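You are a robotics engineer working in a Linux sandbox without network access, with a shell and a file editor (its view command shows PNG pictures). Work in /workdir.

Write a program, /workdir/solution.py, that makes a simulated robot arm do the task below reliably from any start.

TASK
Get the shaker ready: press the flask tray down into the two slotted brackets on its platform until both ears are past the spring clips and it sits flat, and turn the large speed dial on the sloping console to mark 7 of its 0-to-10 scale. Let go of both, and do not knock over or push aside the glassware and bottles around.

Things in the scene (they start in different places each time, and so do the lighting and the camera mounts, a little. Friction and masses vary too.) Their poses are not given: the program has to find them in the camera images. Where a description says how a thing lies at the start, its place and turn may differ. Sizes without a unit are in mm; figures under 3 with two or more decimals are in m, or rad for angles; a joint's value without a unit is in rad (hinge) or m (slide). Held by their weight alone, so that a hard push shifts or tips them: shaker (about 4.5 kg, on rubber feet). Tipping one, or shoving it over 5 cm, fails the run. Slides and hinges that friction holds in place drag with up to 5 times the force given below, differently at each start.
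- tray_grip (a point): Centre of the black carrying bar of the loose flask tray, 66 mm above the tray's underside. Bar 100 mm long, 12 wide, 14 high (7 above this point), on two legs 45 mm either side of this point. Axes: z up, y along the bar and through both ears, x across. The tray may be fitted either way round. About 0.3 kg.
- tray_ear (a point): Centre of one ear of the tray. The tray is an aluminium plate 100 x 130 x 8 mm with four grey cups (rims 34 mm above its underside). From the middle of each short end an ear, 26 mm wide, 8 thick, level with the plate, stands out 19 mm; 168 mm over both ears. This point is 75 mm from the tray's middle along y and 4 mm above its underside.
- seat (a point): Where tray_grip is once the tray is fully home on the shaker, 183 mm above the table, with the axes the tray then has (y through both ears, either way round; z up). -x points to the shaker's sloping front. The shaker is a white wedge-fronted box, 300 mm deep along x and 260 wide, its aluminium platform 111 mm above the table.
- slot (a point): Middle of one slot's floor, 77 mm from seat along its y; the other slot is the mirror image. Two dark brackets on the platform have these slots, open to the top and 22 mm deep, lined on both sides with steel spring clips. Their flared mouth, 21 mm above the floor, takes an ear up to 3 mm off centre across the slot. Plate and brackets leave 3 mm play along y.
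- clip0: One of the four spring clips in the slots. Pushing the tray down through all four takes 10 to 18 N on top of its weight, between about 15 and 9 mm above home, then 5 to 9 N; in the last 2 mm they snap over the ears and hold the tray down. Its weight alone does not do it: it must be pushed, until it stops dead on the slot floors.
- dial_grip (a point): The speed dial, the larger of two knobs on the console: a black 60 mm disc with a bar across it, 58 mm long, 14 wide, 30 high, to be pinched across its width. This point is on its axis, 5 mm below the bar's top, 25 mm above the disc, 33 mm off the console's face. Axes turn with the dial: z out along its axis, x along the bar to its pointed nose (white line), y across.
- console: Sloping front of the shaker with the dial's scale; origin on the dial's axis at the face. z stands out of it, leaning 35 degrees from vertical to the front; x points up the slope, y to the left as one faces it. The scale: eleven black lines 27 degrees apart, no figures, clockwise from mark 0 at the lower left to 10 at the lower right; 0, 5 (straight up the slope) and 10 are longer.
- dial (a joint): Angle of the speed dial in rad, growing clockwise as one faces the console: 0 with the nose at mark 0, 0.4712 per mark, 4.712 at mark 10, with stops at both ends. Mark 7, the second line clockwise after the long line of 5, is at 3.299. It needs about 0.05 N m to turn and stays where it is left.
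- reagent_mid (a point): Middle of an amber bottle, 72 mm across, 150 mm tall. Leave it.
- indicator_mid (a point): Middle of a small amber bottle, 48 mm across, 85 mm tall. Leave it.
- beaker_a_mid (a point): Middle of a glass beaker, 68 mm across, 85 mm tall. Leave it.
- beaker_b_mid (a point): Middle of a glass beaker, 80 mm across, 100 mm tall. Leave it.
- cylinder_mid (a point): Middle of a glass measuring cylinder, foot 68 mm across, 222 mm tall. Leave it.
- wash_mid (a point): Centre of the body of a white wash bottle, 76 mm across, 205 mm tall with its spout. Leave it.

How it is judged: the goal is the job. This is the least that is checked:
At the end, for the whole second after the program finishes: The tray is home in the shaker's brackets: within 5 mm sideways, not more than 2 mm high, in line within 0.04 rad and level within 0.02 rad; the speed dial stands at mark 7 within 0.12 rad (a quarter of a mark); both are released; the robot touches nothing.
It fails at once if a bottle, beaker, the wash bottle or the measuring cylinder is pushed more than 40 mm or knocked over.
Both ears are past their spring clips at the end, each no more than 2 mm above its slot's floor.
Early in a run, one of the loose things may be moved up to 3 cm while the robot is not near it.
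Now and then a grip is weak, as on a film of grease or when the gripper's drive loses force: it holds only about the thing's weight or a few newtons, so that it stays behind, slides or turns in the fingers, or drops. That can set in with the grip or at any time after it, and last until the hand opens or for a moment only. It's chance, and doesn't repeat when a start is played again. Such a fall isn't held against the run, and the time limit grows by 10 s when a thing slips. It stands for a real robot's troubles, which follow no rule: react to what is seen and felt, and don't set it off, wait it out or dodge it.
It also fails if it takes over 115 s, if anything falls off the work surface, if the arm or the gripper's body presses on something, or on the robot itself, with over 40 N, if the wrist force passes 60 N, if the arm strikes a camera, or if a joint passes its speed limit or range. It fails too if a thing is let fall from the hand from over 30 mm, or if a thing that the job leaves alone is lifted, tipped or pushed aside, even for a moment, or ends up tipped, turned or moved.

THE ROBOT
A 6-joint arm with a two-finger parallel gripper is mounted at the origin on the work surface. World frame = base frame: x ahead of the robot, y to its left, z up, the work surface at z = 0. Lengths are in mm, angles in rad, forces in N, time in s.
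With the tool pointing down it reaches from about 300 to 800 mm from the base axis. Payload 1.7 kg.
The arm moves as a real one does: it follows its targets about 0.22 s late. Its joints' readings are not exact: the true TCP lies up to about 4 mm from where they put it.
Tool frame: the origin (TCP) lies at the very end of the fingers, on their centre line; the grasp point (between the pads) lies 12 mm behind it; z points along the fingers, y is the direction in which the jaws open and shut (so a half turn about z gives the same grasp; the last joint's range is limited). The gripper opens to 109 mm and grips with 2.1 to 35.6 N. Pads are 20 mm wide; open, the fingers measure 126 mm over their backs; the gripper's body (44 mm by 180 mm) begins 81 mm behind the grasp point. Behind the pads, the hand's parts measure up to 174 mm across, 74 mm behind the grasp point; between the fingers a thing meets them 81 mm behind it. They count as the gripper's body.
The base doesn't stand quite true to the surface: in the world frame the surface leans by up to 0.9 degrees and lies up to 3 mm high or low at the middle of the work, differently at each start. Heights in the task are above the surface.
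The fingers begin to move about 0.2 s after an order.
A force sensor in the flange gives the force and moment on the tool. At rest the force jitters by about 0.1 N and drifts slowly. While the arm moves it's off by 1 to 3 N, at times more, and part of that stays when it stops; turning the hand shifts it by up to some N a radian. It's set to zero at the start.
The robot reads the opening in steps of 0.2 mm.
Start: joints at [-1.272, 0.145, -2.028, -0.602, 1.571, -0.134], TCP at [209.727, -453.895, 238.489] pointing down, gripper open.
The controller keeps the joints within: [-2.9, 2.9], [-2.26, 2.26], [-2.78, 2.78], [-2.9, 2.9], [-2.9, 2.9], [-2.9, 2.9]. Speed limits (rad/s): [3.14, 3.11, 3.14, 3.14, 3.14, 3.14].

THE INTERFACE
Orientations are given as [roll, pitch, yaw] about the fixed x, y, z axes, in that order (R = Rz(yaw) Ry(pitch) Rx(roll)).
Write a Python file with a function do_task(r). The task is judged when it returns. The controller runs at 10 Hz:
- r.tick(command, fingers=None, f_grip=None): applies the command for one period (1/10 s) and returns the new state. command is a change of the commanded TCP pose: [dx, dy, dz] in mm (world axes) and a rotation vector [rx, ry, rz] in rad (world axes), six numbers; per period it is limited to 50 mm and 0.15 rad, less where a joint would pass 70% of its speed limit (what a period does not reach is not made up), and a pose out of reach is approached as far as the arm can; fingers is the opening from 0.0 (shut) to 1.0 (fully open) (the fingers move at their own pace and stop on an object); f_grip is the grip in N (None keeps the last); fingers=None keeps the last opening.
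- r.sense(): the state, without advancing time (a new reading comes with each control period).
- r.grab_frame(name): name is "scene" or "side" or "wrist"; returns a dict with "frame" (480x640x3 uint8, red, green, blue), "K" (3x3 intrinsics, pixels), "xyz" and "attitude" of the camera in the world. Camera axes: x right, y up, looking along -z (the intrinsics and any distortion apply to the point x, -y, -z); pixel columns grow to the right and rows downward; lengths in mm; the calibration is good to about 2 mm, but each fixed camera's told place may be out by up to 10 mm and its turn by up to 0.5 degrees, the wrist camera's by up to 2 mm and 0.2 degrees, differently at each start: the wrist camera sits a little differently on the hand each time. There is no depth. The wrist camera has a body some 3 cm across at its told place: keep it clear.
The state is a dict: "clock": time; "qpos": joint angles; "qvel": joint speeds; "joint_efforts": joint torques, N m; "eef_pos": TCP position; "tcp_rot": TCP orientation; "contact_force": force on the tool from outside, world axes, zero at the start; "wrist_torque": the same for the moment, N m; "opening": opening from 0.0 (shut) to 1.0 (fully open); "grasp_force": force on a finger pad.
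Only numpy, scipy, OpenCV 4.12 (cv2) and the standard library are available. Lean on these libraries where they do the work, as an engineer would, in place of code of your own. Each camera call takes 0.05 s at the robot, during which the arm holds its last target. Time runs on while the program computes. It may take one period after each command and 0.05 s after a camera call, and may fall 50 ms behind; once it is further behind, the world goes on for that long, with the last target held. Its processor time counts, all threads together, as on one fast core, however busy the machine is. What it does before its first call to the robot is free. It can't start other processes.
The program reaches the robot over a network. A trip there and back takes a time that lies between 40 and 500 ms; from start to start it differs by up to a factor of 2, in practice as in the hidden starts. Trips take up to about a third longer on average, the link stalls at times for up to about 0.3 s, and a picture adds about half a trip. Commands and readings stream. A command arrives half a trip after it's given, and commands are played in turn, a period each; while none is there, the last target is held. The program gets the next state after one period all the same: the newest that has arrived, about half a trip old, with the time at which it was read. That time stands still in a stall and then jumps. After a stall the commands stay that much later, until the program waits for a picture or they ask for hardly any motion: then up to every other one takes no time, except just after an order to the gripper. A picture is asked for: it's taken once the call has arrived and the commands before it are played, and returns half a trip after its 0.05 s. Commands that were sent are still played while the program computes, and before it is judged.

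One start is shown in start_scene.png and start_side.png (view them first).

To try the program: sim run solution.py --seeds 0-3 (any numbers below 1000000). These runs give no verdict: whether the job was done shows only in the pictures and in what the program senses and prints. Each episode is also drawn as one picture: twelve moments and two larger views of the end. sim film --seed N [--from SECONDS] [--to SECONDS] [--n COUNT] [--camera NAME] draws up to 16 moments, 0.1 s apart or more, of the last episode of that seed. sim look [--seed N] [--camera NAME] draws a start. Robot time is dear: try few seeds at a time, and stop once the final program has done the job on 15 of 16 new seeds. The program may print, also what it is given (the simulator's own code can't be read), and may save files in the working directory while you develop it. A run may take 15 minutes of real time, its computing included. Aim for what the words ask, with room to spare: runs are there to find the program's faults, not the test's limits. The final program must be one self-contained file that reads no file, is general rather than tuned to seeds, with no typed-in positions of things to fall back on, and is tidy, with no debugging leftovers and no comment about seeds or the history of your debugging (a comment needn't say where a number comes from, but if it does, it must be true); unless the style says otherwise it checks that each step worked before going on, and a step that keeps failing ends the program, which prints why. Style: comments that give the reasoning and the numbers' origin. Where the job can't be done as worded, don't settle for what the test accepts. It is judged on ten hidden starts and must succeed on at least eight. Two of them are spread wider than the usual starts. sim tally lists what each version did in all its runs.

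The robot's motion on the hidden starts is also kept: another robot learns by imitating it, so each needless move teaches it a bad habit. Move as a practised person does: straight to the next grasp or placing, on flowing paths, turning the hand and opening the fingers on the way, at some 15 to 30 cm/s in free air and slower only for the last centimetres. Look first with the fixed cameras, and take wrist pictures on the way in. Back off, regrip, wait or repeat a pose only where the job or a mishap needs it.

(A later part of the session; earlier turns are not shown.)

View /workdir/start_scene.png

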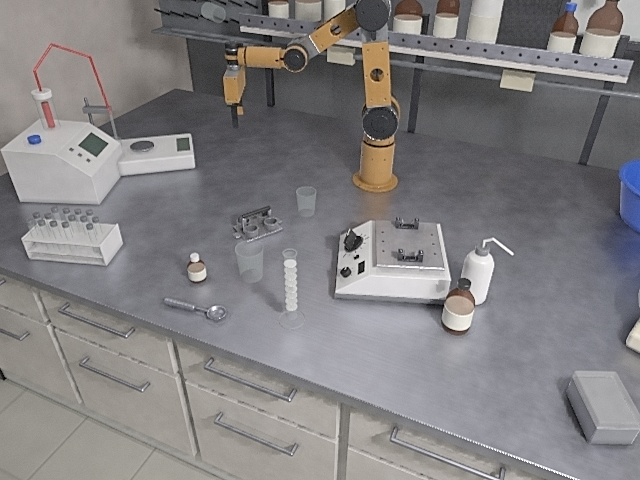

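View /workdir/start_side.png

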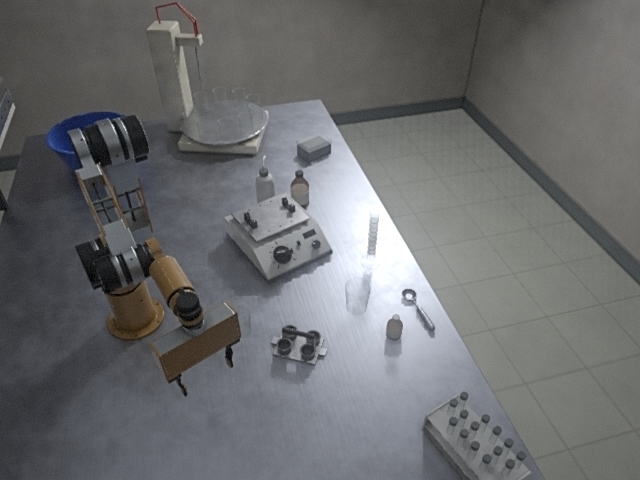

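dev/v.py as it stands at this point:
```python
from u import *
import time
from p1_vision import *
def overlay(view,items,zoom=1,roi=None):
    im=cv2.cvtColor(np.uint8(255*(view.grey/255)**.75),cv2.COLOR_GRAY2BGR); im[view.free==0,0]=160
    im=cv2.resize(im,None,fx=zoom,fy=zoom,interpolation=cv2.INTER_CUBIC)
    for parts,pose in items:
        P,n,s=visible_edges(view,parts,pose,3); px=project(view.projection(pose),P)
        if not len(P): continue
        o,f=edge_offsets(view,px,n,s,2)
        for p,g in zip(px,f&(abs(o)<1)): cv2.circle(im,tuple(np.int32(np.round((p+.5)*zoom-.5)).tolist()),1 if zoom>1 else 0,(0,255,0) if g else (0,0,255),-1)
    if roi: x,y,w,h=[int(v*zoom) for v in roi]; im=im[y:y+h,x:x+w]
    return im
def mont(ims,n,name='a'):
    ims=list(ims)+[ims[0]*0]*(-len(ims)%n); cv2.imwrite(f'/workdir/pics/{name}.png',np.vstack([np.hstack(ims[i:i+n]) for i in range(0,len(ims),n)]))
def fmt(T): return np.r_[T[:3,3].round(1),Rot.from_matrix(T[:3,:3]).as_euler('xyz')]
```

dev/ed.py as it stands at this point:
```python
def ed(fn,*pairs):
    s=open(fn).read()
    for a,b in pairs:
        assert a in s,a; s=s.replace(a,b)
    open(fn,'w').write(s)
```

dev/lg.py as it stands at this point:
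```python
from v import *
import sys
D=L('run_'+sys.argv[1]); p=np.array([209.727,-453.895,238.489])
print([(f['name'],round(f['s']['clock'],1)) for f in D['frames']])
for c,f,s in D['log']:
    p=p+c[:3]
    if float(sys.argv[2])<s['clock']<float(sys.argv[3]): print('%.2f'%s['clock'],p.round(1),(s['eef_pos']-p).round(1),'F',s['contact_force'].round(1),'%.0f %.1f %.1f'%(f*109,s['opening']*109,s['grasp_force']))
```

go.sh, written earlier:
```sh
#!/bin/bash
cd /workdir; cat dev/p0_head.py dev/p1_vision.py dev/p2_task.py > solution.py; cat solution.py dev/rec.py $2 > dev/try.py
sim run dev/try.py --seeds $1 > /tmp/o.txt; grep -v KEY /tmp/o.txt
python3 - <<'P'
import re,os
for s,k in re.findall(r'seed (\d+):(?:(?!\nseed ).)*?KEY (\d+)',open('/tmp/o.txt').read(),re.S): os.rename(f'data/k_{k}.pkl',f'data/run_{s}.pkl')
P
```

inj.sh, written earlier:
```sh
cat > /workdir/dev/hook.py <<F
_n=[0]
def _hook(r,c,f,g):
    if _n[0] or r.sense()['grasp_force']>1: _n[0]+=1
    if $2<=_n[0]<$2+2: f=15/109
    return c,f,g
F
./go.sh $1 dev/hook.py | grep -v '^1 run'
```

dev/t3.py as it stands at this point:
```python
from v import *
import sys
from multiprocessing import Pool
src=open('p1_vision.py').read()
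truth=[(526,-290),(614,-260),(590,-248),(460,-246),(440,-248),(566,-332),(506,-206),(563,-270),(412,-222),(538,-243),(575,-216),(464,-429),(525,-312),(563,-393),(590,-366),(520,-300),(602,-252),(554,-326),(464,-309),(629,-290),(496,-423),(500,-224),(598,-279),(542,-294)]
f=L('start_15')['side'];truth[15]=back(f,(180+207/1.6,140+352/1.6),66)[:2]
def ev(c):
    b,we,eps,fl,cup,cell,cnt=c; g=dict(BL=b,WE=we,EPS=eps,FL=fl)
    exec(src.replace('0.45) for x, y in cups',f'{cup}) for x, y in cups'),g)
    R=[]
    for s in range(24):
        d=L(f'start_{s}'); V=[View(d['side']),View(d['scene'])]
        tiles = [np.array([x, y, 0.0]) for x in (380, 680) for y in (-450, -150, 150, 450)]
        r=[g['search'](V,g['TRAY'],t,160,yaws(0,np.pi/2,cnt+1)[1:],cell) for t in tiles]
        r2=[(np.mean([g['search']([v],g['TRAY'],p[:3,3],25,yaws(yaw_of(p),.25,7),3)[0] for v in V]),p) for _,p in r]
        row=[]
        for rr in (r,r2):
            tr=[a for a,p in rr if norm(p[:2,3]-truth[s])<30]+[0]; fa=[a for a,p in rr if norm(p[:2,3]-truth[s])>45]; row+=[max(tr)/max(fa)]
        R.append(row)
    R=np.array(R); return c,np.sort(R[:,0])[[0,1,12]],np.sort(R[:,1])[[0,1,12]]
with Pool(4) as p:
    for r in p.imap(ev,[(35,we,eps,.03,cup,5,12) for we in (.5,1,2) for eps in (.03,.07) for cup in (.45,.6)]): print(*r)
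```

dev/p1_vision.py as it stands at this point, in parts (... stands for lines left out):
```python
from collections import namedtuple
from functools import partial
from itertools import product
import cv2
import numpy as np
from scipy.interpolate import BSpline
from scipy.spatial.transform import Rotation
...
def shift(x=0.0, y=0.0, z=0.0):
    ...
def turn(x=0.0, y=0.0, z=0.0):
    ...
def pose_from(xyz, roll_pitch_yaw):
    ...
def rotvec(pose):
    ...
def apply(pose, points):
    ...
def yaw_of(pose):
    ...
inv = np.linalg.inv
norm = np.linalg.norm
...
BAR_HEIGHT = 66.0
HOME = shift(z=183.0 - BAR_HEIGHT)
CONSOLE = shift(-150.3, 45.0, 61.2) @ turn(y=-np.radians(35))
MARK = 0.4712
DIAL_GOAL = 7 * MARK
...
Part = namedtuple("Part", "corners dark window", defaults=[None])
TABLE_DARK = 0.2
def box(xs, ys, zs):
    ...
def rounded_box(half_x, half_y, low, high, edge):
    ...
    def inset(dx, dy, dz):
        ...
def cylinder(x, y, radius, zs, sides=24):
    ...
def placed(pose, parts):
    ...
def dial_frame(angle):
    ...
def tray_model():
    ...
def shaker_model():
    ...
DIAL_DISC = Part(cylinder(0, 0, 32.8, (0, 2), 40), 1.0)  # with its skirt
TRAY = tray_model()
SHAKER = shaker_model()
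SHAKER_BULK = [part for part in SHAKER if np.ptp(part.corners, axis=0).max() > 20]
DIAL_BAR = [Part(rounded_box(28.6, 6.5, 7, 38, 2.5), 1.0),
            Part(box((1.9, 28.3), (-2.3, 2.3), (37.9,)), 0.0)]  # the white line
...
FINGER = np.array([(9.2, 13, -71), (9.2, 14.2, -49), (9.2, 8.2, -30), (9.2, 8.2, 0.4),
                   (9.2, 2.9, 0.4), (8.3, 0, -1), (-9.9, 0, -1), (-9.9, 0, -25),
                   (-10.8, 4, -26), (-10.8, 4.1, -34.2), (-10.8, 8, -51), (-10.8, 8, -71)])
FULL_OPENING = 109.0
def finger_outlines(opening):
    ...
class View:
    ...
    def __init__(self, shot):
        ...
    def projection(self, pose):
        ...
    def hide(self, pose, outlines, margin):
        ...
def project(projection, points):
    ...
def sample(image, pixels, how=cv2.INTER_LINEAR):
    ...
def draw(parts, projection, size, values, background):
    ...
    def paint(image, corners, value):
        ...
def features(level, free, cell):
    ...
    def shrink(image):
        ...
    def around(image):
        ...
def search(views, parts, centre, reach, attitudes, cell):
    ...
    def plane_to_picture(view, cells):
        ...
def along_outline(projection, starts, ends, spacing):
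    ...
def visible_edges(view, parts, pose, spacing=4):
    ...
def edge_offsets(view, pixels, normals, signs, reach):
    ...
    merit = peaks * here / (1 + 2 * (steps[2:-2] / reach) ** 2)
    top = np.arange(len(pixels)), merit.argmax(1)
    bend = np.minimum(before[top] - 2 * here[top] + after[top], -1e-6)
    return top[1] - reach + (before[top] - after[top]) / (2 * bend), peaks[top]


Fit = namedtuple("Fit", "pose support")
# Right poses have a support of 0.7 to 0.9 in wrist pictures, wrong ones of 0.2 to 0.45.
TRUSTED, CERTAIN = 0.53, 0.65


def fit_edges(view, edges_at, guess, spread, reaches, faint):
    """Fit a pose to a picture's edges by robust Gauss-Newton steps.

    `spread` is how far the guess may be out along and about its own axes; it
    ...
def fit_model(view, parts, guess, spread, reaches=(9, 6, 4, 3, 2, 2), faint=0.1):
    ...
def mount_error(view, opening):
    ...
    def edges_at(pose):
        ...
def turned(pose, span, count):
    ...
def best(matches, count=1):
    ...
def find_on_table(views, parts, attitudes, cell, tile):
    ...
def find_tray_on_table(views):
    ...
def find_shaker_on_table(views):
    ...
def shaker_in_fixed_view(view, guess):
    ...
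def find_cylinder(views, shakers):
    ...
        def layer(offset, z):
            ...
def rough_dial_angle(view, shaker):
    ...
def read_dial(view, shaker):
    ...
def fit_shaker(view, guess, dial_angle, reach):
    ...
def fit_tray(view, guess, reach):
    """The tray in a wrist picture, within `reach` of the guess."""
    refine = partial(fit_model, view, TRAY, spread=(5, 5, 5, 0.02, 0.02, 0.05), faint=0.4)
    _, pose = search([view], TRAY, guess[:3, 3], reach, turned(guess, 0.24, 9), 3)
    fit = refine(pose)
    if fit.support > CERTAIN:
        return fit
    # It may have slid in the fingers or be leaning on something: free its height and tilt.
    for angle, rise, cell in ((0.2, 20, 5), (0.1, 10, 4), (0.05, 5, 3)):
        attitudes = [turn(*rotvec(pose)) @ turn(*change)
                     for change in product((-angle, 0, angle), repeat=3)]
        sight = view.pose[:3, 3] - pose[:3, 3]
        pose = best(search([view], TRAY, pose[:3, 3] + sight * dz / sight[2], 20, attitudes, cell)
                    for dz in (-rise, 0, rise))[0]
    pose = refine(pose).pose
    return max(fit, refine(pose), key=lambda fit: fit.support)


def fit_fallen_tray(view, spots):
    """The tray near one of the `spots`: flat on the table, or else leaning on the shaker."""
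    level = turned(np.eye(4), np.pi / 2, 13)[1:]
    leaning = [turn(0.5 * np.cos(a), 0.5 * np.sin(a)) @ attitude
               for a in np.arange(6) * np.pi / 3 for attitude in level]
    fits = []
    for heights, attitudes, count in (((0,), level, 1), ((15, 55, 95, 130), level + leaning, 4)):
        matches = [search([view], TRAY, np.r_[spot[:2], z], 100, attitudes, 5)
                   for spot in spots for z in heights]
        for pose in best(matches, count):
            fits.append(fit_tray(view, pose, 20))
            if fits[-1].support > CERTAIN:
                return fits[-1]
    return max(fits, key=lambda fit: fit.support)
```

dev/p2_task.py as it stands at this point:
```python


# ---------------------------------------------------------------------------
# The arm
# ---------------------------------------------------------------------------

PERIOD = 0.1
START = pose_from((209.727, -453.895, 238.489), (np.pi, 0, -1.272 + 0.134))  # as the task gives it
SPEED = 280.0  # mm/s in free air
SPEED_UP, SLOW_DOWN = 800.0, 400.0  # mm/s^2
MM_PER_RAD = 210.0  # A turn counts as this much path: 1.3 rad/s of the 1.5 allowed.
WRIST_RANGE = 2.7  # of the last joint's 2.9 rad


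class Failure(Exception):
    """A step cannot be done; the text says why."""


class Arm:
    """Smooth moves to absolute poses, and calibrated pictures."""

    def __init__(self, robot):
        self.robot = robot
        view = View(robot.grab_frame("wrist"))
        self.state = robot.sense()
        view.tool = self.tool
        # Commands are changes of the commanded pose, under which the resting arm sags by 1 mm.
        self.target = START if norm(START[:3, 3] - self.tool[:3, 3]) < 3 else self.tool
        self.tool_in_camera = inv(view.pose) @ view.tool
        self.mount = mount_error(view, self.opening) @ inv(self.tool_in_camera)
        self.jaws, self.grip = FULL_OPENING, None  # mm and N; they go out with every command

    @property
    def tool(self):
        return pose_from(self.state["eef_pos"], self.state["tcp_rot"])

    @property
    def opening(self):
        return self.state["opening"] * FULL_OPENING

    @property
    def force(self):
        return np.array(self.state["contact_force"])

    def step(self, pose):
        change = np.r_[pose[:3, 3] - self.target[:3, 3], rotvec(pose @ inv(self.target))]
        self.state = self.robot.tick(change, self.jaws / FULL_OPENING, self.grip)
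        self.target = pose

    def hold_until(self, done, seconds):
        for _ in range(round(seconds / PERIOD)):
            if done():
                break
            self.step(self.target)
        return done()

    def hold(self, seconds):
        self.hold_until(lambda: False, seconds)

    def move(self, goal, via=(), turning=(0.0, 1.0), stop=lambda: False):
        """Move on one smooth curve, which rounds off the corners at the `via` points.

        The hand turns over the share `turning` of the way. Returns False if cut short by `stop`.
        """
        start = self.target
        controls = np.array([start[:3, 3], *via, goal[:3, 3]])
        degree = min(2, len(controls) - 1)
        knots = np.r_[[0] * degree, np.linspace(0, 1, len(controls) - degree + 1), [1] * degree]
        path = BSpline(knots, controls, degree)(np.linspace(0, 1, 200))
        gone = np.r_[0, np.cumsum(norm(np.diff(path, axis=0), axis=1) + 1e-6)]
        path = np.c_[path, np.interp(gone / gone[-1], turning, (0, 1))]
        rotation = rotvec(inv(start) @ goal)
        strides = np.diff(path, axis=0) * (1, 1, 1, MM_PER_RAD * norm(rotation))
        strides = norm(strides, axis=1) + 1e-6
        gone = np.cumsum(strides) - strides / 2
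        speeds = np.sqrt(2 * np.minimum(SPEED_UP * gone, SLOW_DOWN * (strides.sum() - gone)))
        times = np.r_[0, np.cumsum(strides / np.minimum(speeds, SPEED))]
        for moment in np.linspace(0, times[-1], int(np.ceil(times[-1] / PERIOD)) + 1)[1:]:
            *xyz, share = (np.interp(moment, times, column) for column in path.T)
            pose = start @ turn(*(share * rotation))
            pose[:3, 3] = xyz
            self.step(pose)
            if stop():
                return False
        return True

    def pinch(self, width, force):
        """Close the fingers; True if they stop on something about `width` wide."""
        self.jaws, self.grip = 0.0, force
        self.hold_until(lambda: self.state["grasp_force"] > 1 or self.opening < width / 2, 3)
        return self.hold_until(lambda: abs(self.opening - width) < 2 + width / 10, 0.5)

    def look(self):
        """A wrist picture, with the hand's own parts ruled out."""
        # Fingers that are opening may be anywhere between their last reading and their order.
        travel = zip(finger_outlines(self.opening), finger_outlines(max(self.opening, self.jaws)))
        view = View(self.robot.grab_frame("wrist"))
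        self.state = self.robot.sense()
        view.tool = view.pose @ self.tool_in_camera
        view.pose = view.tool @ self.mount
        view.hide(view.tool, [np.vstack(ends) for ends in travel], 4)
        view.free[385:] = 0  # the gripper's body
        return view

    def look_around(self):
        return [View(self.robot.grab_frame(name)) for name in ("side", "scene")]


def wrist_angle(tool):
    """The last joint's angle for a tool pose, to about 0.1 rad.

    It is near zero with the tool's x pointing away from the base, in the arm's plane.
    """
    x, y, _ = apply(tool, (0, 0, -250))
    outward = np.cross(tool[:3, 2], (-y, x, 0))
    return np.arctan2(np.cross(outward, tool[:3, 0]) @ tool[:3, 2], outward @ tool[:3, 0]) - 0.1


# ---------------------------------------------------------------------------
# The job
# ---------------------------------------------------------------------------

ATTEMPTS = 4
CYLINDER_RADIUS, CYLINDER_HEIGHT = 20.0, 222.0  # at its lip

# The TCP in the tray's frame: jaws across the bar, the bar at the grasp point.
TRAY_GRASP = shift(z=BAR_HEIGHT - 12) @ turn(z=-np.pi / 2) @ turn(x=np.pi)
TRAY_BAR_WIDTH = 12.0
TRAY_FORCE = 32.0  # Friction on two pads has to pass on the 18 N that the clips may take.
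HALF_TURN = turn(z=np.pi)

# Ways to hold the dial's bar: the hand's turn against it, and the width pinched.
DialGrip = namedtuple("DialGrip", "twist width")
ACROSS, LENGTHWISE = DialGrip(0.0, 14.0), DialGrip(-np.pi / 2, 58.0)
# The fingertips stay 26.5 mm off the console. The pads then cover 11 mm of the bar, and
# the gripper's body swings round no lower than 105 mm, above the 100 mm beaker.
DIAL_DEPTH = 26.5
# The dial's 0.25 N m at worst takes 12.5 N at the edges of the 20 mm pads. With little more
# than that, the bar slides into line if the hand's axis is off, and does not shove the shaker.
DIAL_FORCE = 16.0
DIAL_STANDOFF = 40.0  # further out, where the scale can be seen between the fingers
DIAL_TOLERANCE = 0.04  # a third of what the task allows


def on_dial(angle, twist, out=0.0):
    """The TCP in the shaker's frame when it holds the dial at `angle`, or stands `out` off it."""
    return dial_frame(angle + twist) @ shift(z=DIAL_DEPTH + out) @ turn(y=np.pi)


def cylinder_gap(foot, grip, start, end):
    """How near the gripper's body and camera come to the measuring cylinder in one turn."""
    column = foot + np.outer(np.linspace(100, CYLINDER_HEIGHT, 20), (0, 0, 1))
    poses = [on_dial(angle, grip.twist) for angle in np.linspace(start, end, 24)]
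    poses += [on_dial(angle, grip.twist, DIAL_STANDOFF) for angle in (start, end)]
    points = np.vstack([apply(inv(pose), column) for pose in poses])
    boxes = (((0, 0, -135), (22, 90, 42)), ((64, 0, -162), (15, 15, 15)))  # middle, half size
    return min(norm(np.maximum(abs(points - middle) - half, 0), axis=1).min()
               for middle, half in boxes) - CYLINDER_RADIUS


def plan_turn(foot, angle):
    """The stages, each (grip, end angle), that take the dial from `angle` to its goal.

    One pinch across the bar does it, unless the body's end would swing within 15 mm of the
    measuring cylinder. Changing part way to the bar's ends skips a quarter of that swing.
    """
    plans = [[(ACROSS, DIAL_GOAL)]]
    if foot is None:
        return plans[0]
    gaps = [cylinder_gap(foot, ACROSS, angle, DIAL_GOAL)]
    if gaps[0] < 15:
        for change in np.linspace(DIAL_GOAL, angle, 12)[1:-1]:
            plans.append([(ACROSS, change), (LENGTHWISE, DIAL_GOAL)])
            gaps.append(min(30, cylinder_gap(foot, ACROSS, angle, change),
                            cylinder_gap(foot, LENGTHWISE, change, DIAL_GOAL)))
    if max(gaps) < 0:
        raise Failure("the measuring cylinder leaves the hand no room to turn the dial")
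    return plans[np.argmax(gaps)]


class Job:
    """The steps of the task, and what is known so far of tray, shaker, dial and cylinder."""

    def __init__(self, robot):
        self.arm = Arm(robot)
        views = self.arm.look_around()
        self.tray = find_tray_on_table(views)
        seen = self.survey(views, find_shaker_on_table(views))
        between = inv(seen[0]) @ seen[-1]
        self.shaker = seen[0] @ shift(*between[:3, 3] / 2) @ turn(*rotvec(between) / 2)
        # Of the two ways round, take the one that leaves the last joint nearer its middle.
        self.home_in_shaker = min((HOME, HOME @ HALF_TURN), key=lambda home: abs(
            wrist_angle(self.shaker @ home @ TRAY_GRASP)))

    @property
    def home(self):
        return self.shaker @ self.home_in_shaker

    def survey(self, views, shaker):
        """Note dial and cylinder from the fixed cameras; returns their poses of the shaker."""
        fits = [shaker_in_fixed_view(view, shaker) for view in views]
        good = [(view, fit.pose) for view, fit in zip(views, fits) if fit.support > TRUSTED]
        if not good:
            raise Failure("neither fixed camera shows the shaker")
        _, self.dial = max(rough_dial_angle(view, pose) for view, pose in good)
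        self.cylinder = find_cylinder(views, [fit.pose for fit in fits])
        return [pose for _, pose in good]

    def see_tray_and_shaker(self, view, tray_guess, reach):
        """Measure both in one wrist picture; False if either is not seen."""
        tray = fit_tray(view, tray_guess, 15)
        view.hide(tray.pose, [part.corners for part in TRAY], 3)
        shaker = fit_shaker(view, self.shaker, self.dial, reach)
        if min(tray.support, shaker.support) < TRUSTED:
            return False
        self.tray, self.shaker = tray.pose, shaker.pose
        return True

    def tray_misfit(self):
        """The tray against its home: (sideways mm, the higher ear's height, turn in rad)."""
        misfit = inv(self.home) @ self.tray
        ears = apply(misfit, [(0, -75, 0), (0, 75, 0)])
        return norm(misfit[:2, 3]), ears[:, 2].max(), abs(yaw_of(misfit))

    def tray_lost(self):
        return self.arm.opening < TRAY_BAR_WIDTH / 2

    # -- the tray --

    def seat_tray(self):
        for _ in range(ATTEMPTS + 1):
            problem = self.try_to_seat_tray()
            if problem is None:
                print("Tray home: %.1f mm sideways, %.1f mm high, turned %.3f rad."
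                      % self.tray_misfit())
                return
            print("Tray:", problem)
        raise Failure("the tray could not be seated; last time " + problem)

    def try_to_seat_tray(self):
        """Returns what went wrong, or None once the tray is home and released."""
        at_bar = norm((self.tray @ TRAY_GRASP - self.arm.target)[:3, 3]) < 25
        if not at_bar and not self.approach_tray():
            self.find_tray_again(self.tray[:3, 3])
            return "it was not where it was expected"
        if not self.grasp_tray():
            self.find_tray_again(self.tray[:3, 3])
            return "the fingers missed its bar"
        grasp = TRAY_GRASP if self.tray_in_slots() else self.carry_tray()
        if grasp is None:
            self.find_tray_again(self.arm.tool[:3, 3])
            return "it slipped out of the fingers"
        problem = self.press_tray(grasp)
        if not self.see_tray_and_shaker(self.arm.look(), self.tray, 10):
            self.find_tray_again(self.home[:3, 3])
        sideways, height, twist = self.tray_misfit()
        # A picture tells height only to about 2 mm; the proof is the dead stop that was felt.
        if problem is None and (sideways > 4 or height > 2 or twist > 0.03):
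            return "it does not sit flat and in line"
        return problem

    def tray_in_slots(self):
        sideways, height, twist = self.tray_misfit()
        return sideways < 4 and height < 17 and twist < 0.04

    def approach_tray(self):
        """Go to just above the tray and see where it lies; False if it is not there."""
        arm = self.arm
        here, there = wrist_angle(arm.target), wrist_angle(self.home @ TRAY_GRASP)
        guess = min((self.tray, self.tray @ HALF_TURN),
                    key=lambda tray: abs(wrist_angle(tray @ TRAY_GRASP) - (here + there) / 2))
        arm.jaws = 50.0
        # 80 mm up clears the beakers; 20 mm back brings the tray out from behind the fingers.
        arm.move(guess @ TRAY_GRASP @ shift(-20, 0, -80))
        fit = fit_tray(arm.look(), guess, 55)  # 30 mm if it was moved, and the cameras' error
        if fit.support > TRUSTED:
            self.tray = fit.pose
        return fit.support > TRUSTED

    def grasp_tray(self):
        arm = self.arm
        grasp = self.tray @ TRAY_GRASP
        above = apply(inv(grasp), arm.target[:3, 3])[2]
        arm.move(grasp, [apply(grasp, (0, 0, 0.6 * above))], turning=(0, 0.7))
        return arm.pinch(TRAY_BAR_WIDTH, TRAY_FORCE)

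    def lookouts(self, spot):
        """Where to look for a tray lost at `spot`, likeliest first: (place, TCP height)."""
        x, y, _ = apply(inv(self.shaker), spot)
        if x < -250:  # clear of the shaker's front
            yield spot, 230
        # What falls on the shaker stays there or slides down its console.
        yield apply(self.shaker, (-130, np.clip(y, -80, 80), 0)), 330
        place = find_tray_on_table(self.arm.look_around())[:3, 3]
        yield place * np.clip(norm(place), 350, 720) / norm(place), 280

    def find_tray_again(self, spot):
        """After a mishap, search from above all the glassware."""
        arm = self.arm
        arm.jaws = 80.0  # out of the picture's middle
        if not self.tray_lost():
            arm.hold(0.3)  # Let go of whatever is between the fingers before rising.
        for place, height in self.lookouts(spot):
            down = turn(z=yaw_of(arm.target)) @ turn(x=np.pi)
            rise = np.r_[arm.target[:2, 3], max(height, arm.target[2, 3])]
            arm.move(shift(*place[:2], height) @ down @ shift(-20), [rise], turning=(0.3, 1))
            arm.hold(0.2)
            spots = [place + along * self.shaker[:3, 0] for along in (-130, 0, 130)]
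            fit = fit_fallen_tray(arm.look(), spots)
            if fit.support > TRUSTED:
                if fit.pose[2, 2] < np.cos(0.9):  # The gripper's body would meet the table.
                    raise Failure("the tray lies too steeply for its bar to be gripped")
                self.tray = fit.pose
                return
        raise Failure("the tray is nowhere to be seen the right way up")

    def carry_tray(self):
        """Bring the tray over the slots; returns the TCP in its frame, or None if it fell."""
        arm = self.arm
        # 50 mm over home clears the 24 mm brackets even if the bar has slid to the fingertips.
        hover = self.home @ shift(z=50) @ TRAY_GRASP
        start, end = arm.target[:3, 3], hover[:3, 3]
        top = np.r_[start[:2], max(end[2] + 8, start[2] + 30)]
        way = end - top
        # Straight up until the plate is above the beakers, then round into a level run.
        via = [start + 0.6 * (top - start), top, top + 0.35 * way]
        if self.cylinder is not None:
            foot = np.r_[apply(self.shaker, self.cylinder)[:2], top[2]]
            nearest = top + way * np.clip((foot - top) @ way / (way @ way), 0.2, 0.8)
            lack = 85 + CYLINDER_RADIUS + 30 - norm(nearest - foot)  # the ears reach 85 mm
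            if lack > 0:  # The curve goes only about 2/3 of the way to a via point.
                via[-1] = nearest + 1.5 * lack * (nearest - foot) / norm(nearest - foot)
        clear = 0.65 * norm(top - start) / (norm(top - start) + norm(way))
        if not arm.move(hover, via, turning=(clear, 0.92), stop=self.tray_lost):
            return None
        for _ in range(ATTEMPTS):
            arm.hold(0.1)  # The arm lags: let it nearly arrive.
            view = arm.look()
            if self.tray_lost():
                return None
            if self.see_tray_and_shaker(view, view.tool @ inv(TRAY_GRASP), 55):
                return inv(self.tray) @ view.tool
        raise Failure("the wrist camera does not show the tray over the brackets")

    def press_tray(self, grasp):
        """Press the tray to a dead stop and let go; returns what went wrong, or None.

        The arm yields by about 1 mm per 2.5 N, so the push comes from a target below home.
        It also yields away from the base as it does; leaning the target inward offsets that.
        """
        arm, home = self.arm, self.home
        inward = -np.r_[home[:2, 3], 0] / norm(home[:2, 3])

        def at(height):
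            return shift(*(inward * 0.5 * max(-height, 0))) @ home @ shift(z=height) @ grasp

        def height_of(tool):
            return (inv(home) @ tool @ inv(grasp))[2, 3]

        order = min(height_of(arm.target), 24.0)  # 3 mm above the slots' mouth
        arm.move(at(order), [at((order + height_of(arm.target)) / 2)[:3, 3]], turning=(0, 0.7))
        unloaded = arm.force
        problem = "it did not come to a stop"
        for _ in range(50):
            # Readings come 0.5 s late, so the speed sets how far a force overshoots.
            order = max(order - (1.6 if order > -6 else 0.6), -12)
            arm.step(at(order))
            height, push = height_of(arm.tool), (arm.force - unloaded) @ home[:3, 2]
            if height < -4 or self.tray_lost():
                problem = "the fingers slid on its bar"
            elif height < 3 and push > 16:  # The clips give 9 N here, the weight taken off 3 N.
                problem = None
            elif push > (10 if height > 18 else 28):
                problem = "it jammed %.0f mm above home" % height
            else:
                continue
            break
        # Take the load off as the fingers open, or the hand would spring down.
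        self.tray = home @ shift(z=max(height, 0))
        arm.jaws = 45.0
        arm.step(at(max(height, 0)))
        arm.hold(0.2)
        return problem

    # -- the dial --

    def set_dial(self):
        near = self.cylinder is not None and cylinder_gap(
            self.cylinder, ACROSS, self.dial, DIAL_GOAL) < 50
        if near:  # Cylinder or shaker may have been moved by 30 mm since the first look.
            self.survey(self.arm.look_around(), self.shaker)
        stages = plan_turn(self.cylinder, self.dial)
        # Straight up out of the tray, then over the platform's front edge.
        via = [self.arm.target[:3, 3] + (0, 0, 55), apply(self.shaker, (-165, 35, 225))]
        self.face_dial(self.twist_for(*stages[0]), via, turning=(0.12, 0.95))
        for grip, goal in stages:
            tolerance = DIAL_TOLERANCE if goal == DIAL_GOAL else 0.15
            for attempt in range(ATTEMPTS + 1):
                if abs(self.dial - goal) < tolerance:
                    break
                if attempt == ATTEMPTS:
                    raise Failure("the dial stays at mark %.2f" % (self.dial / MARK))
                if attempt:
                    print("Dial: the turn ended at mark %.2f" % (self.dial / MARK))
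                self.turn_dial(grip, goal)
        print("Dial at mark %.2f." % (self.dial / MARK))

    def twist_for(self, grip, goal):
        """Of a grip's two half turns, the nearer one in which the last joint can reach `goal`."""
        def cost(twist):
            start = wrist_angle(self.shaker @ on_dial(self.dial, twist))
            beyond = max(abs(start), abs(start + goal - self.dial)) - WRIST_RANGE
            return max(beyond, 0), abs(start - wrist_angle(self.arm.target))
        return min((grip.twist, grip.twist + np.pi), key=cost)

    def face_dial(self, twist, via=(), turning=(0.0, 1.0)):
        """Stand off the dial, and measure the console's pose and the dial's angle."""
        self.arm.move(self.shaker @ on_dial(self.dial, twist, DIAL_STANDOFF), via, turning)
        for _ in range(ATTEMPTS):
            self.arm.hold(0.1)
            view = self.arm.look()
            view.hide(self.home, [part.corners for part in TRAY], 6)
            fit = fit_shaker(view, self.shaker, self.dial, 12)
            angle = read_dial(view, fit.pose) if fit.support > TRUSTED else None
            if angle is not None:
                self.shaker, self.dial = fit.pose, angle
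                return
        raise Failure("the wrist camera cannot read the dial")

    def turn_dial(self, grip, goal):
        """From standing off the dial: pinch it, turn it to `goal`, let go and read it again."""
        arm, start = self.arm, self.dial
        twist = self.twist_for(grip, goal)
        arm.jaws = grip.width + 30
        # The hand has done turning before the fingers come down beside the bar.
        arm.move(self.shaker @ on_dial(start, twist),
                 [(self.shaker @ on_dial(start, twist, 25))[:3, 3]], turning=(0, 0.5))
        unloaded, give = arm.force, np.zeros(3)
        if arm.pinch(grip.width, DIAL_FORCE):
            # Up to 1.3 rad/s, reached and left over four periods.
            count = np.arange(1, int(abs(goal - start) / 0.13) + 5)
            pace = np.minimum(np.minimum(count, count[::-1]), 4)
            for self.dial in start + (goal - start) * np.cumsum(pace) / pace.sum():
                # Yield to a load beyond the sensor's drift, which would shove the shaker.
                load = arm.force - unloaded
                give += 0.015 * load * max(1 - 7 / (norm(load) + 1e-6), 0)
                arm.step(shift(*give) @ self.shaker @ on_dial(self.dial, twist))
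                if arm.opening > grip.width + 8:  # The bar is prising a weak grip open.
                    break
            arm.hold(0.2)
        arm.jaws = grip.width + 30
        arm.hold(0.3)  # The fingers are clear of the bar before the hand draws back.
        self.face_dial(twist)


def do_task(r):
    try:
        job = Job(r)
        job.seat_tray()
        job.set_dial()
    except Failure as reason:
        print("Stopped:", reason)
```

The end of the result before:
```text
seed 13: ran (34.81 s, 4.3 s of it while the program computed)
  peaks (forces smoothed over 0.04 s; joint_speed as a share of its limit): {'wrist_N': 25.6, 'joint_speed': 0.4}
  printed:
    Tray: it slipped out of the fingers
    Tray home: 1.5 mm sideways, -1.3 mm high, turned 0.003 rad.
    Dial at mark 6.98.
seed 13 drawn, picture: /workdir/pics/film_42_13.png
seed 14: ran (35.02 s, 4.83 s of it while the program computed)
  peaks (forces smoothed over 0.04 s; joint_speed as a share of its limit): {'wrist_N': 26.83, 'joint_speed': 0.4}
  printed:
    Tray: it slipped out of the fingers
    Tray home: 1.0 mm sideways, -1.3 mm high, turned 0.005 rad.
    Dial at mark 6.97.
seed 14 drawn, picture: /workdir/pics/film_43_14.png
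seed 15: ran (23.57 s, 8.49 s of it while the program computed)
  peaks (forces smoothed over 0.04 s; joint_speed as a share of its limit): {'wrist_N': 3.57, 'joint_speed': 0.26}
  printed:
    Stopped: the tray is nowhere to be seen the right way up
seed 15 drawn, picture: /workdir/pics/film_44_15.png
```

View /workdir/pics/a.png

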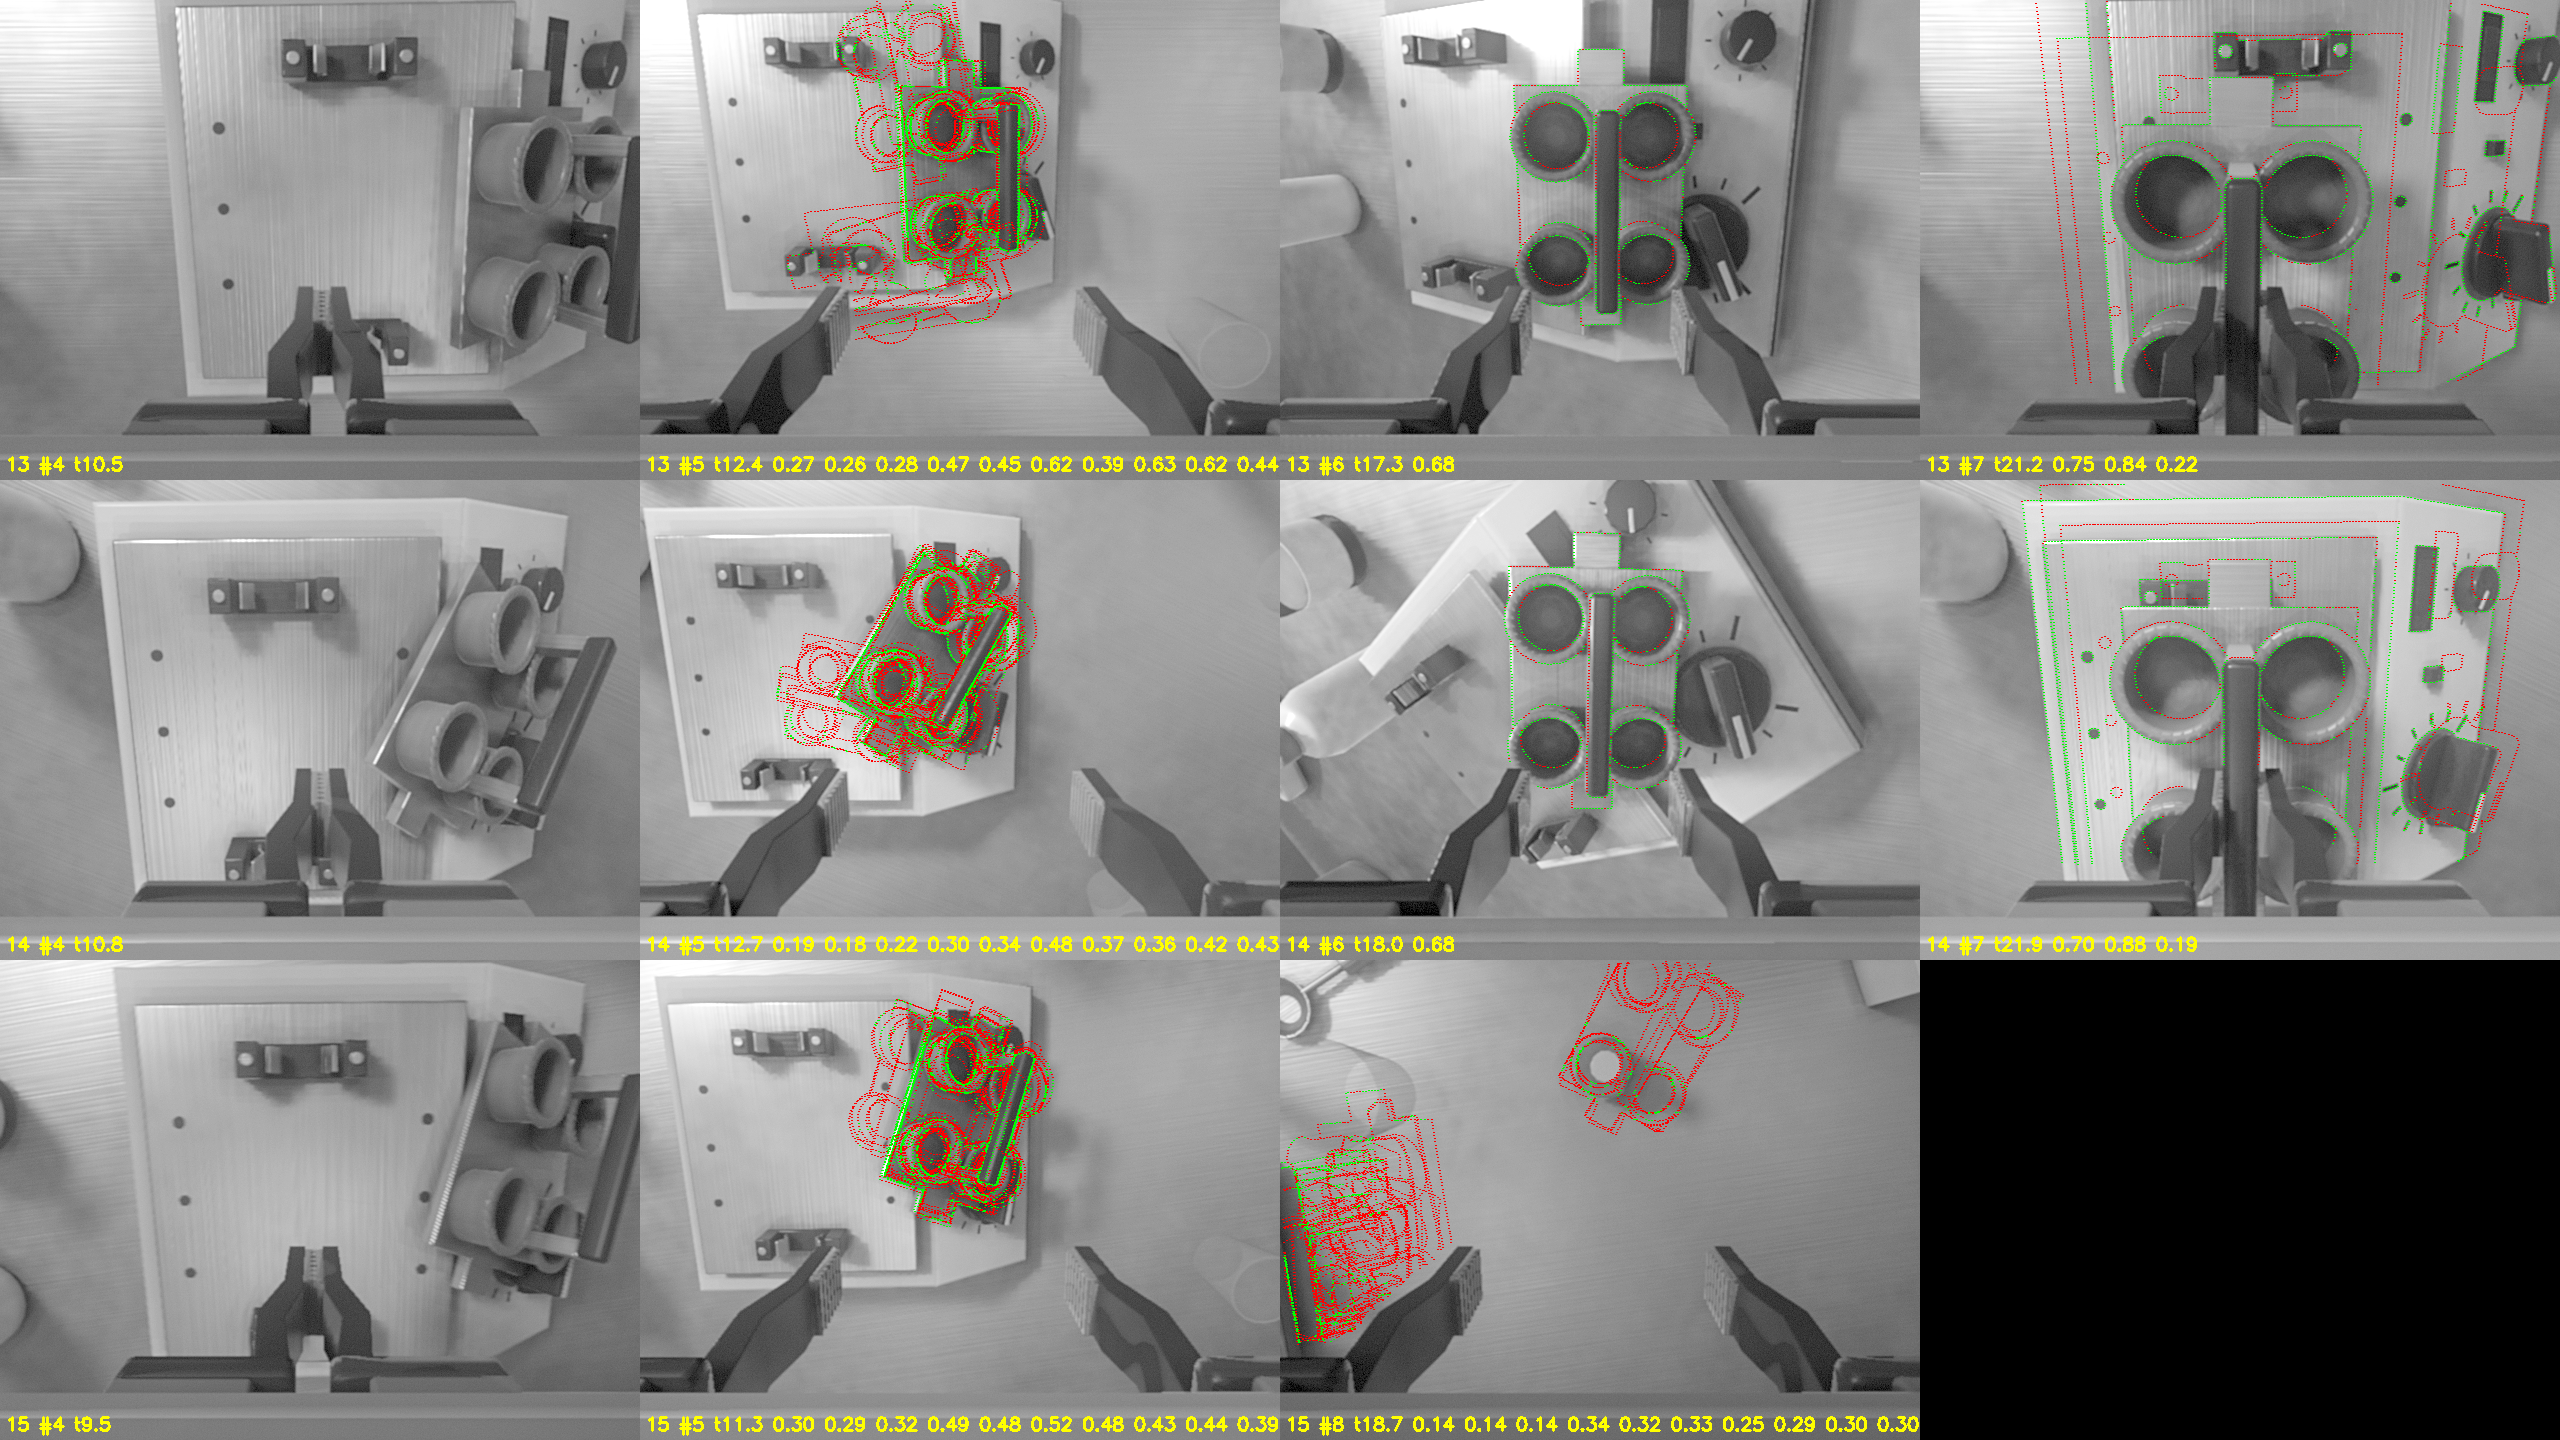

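```bash
cd /workdir/dev; for s in 13 14 15; do cp ../data/run_$s.pkl ../data/fall_$s.pkl; done; cat > t9.py <<'E'
from v import *
src=open('p1_vision.py').read()
for name,rep in dict(base=[],lean=[("0.5 * np.cos(a), 0.5 * np.sin(a)","0.6 * np.cos(a), 0.6 * np.sin(a)"),("np.arange(6) * np.pi / 3","np.arange(8) * np.pi / 4")],
  both=[("0.5 * np.cos(a), 0.5 * np.sin(a)","0.6 * np.cos(a), 0.6 * np.sin(a)"),("np.arange(6) * np.pi / 3","np.arange(8) * np.pi / 4"),("pose = refine(pose).pose","pose = refine(pose, spread=(20, 20, 20, 0.2, 0.2, 0.2), reaches=(9, 9, 6, 6, 6, 6, 4, 4)).pose")]).items():
  t=src
  for a,b in rep: assert a in t; t=t.replace(a,b)
  g={};exec(t,g)
  for s in (13,14,15):
    R=L(f'fall_{s}');q=[q for q in R['fits'] if q['n']==5][0];v=View(R['frames'][5]);v.pose=q['cam'];v.free=q['free'];S=R['fits'][0]['pose']
    t0=time.time();r=g['fit_fallen_tray'](v,[apply(S,(x,0,0)) for x in (-260,-130,0)]);print(name,s,fmt(inv(S)@r.pose),round(r.support,2),round(time.time()-t0,1))
E
python3 t9.py
```

```text
base 13 [-125.4    -12.7    103.4      0.003   -0.576    0.025] 0.61 4.1
base 14 [-91.1   -11.9    91.9     0.445  -0.505  -0.772] 0.58 4.0
base 15 [-127.     -21.      87.4      0.309   -0.407   -0.425] 0.51 4.2
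lean 13 [-125.4    -12.7    103.7      0.004   -0.576    0.024] 0.63 4.8
lean 14 [-91.1   -11.9    91.9     0.448  -0.504  -0.773] 0.57 4.6
lean 15 [-119.2    -22.8     84.9      0.342   -0.552   -0.486] 0.61 4.7
both 13 [-125.4    -12.8    103.5      0.002   -0.577    0.025] 0.63 4.5
both 14 [-91.1   -11.9    92.1     0.45   -0.504  -0.774] 0.58 4.6
both 15 [-119.2    -22.8     84.9      0.342   -0.552   -0.486] 0.61 4.9
```

```bash
cd /workdir/dev; python3 - <<'E'
from ed import ed
ed('p1_vision.py',("0.5 * np.cos(a), 0.5 * np.sin(a)) @ attitude","0.6 * np.cos(a), 0.6 * np.sin(a)) @ attitude  # the console's slope"),("np.arange(6) * np.pi / 3","np.arange(8) * np.pi / 4"),
("pose = refine(pose).pose","pose = refine(pose, spread=(20, 20, 20, 0.2, 0.2, 0.2), reaches=(9, 9, 6, 6, 4, 4)).pose"),("if fits[-1].support > CERTAIN","if fits[-1].support > TRUSTED"),
("# Right poses have a support of 0.7 to 0.9 in wrist pictures, wrong ones of 0.2 to 0.45.\nTRUSTED, CERTAIN = 0.53, 0.65","# In wrist pictures, right poses have a support of 0.7 to 0.9 (0.6 if seen\n# aslant) and wrong ones of 0.2 to 0.45.\nLIKELY, TRUSTED, CERTAIN = 0.45, 0.53, 0.65"))
ed('p2_task.py',("""            if fit.support > TRUSTED:
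                if fit.pose""","""            if fit.support > LIKELY:  # The close look before the grasp settles it.
                if fit.pose"""),("inv(TRAY_GRASP), 55)","inv(TRAY_GRASP), SEARCH_REACH)"),("guess, 55)  # 30 mm if it was moved, and the cameras' error","guess, SEARCH_REACH)"),
("ATTEMPTS = 4\n","ATTEMPTS = 4\nSEARCH_REACH = 60.0  # A thing may be moved 30 mm, and a fixed camera places it up to 25 mm out.\n"))
E
jam(){ cat > hook.py <<F
_p=Job.press_tray;_n=[0]
def _pp(self,g):
    _n[0]+=1
    return _p(self,shift($2)@g if _n[0]==1 else g)
Job.press_tray=_pp
_t=Job.turn_dial;_k=[0]
def _tt(self,*a): _k[0]+=1; return _t(self,*a)
Job.turn_dial=_tt
def _hook(r,c,f,g): return c,f,(2.1 if _k[0]==1 and f==0 else g)
F
./go.sh $1 dev/hook.py | grep -v '^1 run'; }
jam 16 7,0,0; jam 17 0,6,0; bash inj.sh 18 37; python3 lg.py 16 8 12;python3 lg.py 17 9 12
```

```text
seed 16: ran (30.87 s, 1.64 s of it while the program computed)
  peaks (forces smoothed over 0.04 s; joint_speed as a share of its limit): {'wrist_N': 41.68, 'joint_speed': 0.39}
  printed:
    Tray: it jammed 19 mm above home
    Tray home: 0.7 mm sideways, -1.4 mm high, turned 0.004 rad.
    Dial: the turn ended at mark 6.61
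    Dial at mark 6.99.
seed 16 drawn, picture: /workdir/pics/film_45_16.png
seed 17: ran (32.77 s, 1.46 s of it while the program computed)
  peaks (forces smoothed over 0.04 s; joint_speed as a share of its limit): {'wrist_N': 39.6, 'joint_speed': 0.4}
  printed:
    Tray: it jammed 9 mm above home
    Tray home: 0.5 mm sideways, -1.4 mm high, turned 0.001 rad.
    Dial: the turn ended at mark 2.41
    Dial at mark 6.95.
seed 17 drawn, picture: /workdir/pics/film_46_17.png
seed 18: ran (26.6 s, 1.85 s of it while the program computed)
  peaks (forces smoothed over 0.04 s; joint_speed as a share of its limit): {'wrist_N': 24.23, 'joint_speed': 0.39}
  printed:
    Tray: it jammed 21 mm above home
    Tray home: 0.3 mm sideways, -1.4 mm high, turned 0.003 rad.
    Dial at mark 6.97.
seed 18 drawn, picture: /workdir/pics/film_47_18.png
[('wrist', 0.2), ('side', 0.7), ('scene', 1.1), ('wrist', 4.7), ('wrist', 9.6), ('wrist', 11.7), ('wrist', 14.6), ('wrist', 18.5), ('wrist', 20.8), ('wrist', 25.8), ('wrist', 29.4)]
8.07 [580.  -37.5 223.7] [   6.8 -114.7    1.7] F [ 1.1 -0.4 -3.8] 0 11.8 32.0
8.22 [578.7 -16.5 223.2] [   6.4 -104.2    1.8] F [ 0.8 -1.1 -2.8] 0 11.8 32.0
8.32 [577.4   4.1 222.7] [   6.5 -104.7    1.8] F [ 0.1  0.5 -3. ] 0 11.8 32.0
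8.42 [576.3  22.  222.3] [   6.6 -105.5    1.9] F [ 0.8 -0.3 -3.3] 0 11.8 32.0
8.51 [575.4  37.2 221.9] [   6.6 -102.7    1.8] F [ 1.8  0.1 -3.6] 0 11.8 32.0
8.62 [574.5  52.5 221.6] [  6.2 -94.1   1.6] F [ 2.2  1.2 -3.1] 0 11.8 32.0
8.71 [573.7  64.3 221.3] [  6.  -88.7   1.5] F [ 2.5  0.7 -4.2] 0 11.8 32.0
8.82 [573.3  71.9 221.1] [  5.2 -73.2   1.1] F [ 3.4 -0.3 -3.2] 0 11.8 32.0
8.82 [573.   76.9 221. ] [  5.5 -78.1   1.3] F [ 3.4 -0.3 -3.2] 0 11.8 32.0
9.01 [573.   76.9 221. ] [  3.6 -46.4   0.6] F [ 3.   1.7 -3.2] 0 11.8 32.0
9.71 [571.6  76.5 218.2] [ 1.1 -0.3  3.4] F [ 1.7  1.5 -3.1] 0 11.8 32.0
9.78 [568.7  75.8 210.8] [ 4.   0.6 10.9] F [ 1.9  1.4 -2.9] 0 11.8 32.0
9.92 [567.2  75.4 203.9] [ 5.5  1.2 17.8] F [ 2.   1.1 -2.6] 0 11.8 32.0
10.02 [566.8  75.3 199.5] [ 6.1  1.4 22.4] F [ 2.   1.3 -2.5] 0 11.8 32.0
10.09 [566.8  75.3 197.8] [ 6.5  1.5 23.8] F [ 2.4  1.3 -2.8] 0 11.8 32.0
10.19 [566.8  75.3 196.2] [ 4.7  1.3 20.7] F [ 3.2  2.4 -2.7] 0 11.8 32.0
10.32 [566.7  75.3 194.6] [ 1.9  0.6 13.5] F [ 3.1  1.7 -3.6] 0 11.8 32.0
10.40 [566.7  75.2 193. ] [ 0.8  0.4 10.3] F [ 2.5  1.7 -4.5] 0 11.8 32.0
10.47 [566.7  75.2 191.4] [0.4 0.3 9.3] F [ 2.8  2.5 -3.2] 0 11.8 32.0
10.60 [566.7  75.2 189.8] [0.2 0.2 8. ] F [ 2.2  1.2 -2.6] 0 11.8 32.0
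10.73 [566.7  75.2 188.2] [0.2 0.2 7.4] F [ 2.6  1.7 -3.3] 0 11.8 32.0
10.82 [566.7  75.2 186.6] [0.1 0.2 7.5] F [ 1.5  1.9 -1.8] 0 11.8 32.0
10.93 [566.7  75.2 185. ] [0.9 0.2 8.2] F [0.6 2.4 3.1] 0 11.8 32.0
11.03 [566.7  75.2 183.4] [1.7 0.2 9.7] F [-0.7  1.7  7.9] 0 11.8 32.0
11.13 [566.7  75.2 193.1] [ 2.7  0.2 -0.2] F [-3.5  1.  14.2] 45 11.8 32.0
11.22 [566.7  75.2 193.1] [ 3.   0.1 -0.4] F [-12.8   0.7  24.8] 45 11.8 32.0
11.29 [566.7  75.2 193.1] [ 3.3  0.1 -0.5] F [-18.4   0.1  30.6] 45 11.8 32.0
[('wrist', 0.2), ('side', 0.7), ('scene', 1.1), ('wrist', 4.4), ('wrist', 9.7), ('wrist', 12.9), ('wrist', 16.0), ('wrist', 19.9), ('wrist', 22.1), ('wrist', 26.1), ('wrist', 31.3)]
9.10 [550.6  61.3 221.1] [ -1.7 -71.2  -1.4] F [-0.6 -2.4 -3.6] 0 11.8 32.0
9.19 [550.7  66.8 221. ] [ -1.7 -61.4  -1.4] F [-1.2 -1.1 -3.1] 0 11.8 32.0
9.31 [550.7  66.8 221. ] [ -1.4 -42.5  -0.6] F [-1.  -1.4 -3.6] 0 11.8 32.0
9.93 [552.5  69.4 218.6] [-2.  -3.3  2.2] F [-1.7 -1.8 -2.3] 0 11.8 32.0
10.03 [556.7  75.4 211.8] [-6.1 -9.1  9.1] F [-2.1 -1.7 -2. ] 0 11.8 32.0
10.13 [559.4  79.3 204.4] [ -8.8 -12.8  16.5] F [-1.7 -1.6 -2.2] 0 11.8 32.0
10.22 [560.2  80.5 199.2] [ -9.4 -13.8  21.7] F [-1.7 -1.4 -2.2] 0 11.8 32.0
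10.33 [560.3  80.7 197.2] [ -8.  -12.3  22.5] F [-1.5 -1.6 -1.9] 0 11.8 32.0
10.38 [560.3  80.7 195.6] [ -6.7 -10.7  22.4] F [-1.8 -2.1 -1.7] 0 11.8 32.0
10.53 [560.3  80.7 194. ] [-3.  -4.8 15.2] F [-1.3 -1.9 -2.3] 0 11.8 32.0
10.63 [560.3  80.7 192.4] [-1.4 -2.  10. ] F [-2.5 -1.3 -3.2] 0 11.8 32.0
10.72 [560.3  80.7 190.8] [-0.2 -1.   9.1] F [-1.3 -0.9 -3.2] 0 11.8 32.0
10.82 [560.3  80.8 189.2] [ 1.3 -0.4  9.6] F [-1.4 -1.5 -2.2] 0 11.8 32.0
10.91 [560.3  80.8 187.6] [ 2.  -0.3 10.6] F [-1.2 -1.7 -2.2] 0 11.8 32.0
11.00 [560.3  80.8 186. ] [ 1.4 -0.2  9.9] F [-0.9 -1.1 -2.7] 0 11.8 32.0
11.13 [560.3  80.8 184.4] [ 0.6 -0.2  8.3] F [-0.1 -1.3 -2.6] 0 11.8 32.0
11.20 [560.3  80.8 182.8] [ 0.8 -0.1  9. ] F [-1.6 -1.1  1.8] 0 11.8 32.0
11.33 [560.3  80.8 181.2] [ 1.6 -0.1  9.7] F [ 0.2 -1.2  5. ] 0 11.8 32.0
11.39 [560.3  80.9 179.6] [ 1.6 -0.1 10.4] F [-0.3 -1.7  4.6] 0 11.8 32.0
11.53 [560.3  80.9 178. ] [ 2.3  0.  10.8] F [-0.5 -1.1 10.4] 0 11.8 32.0
11.63 [560.3  80.9 176.4] [ 3.   0.  11.5] F [ 1.  -1.6  7.7] 0 11.8 32.0
11.71 [560.3  80.9 174.8] [ 2.4  0.  11.1] F [ 1.6 -1.2  8.5] 0 11.8 32.0
11.78 [560.3  80.9 173.2] [ 2.5  0.  11.6] F [ 2.7 -1.3  9.2] 0 11.8 32.0
11.92 [559.6  80.8 171.6] [ 3.5  0.1 11.3] F [-1.3 -1.1 14.8] 0 11.8 32.0
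```

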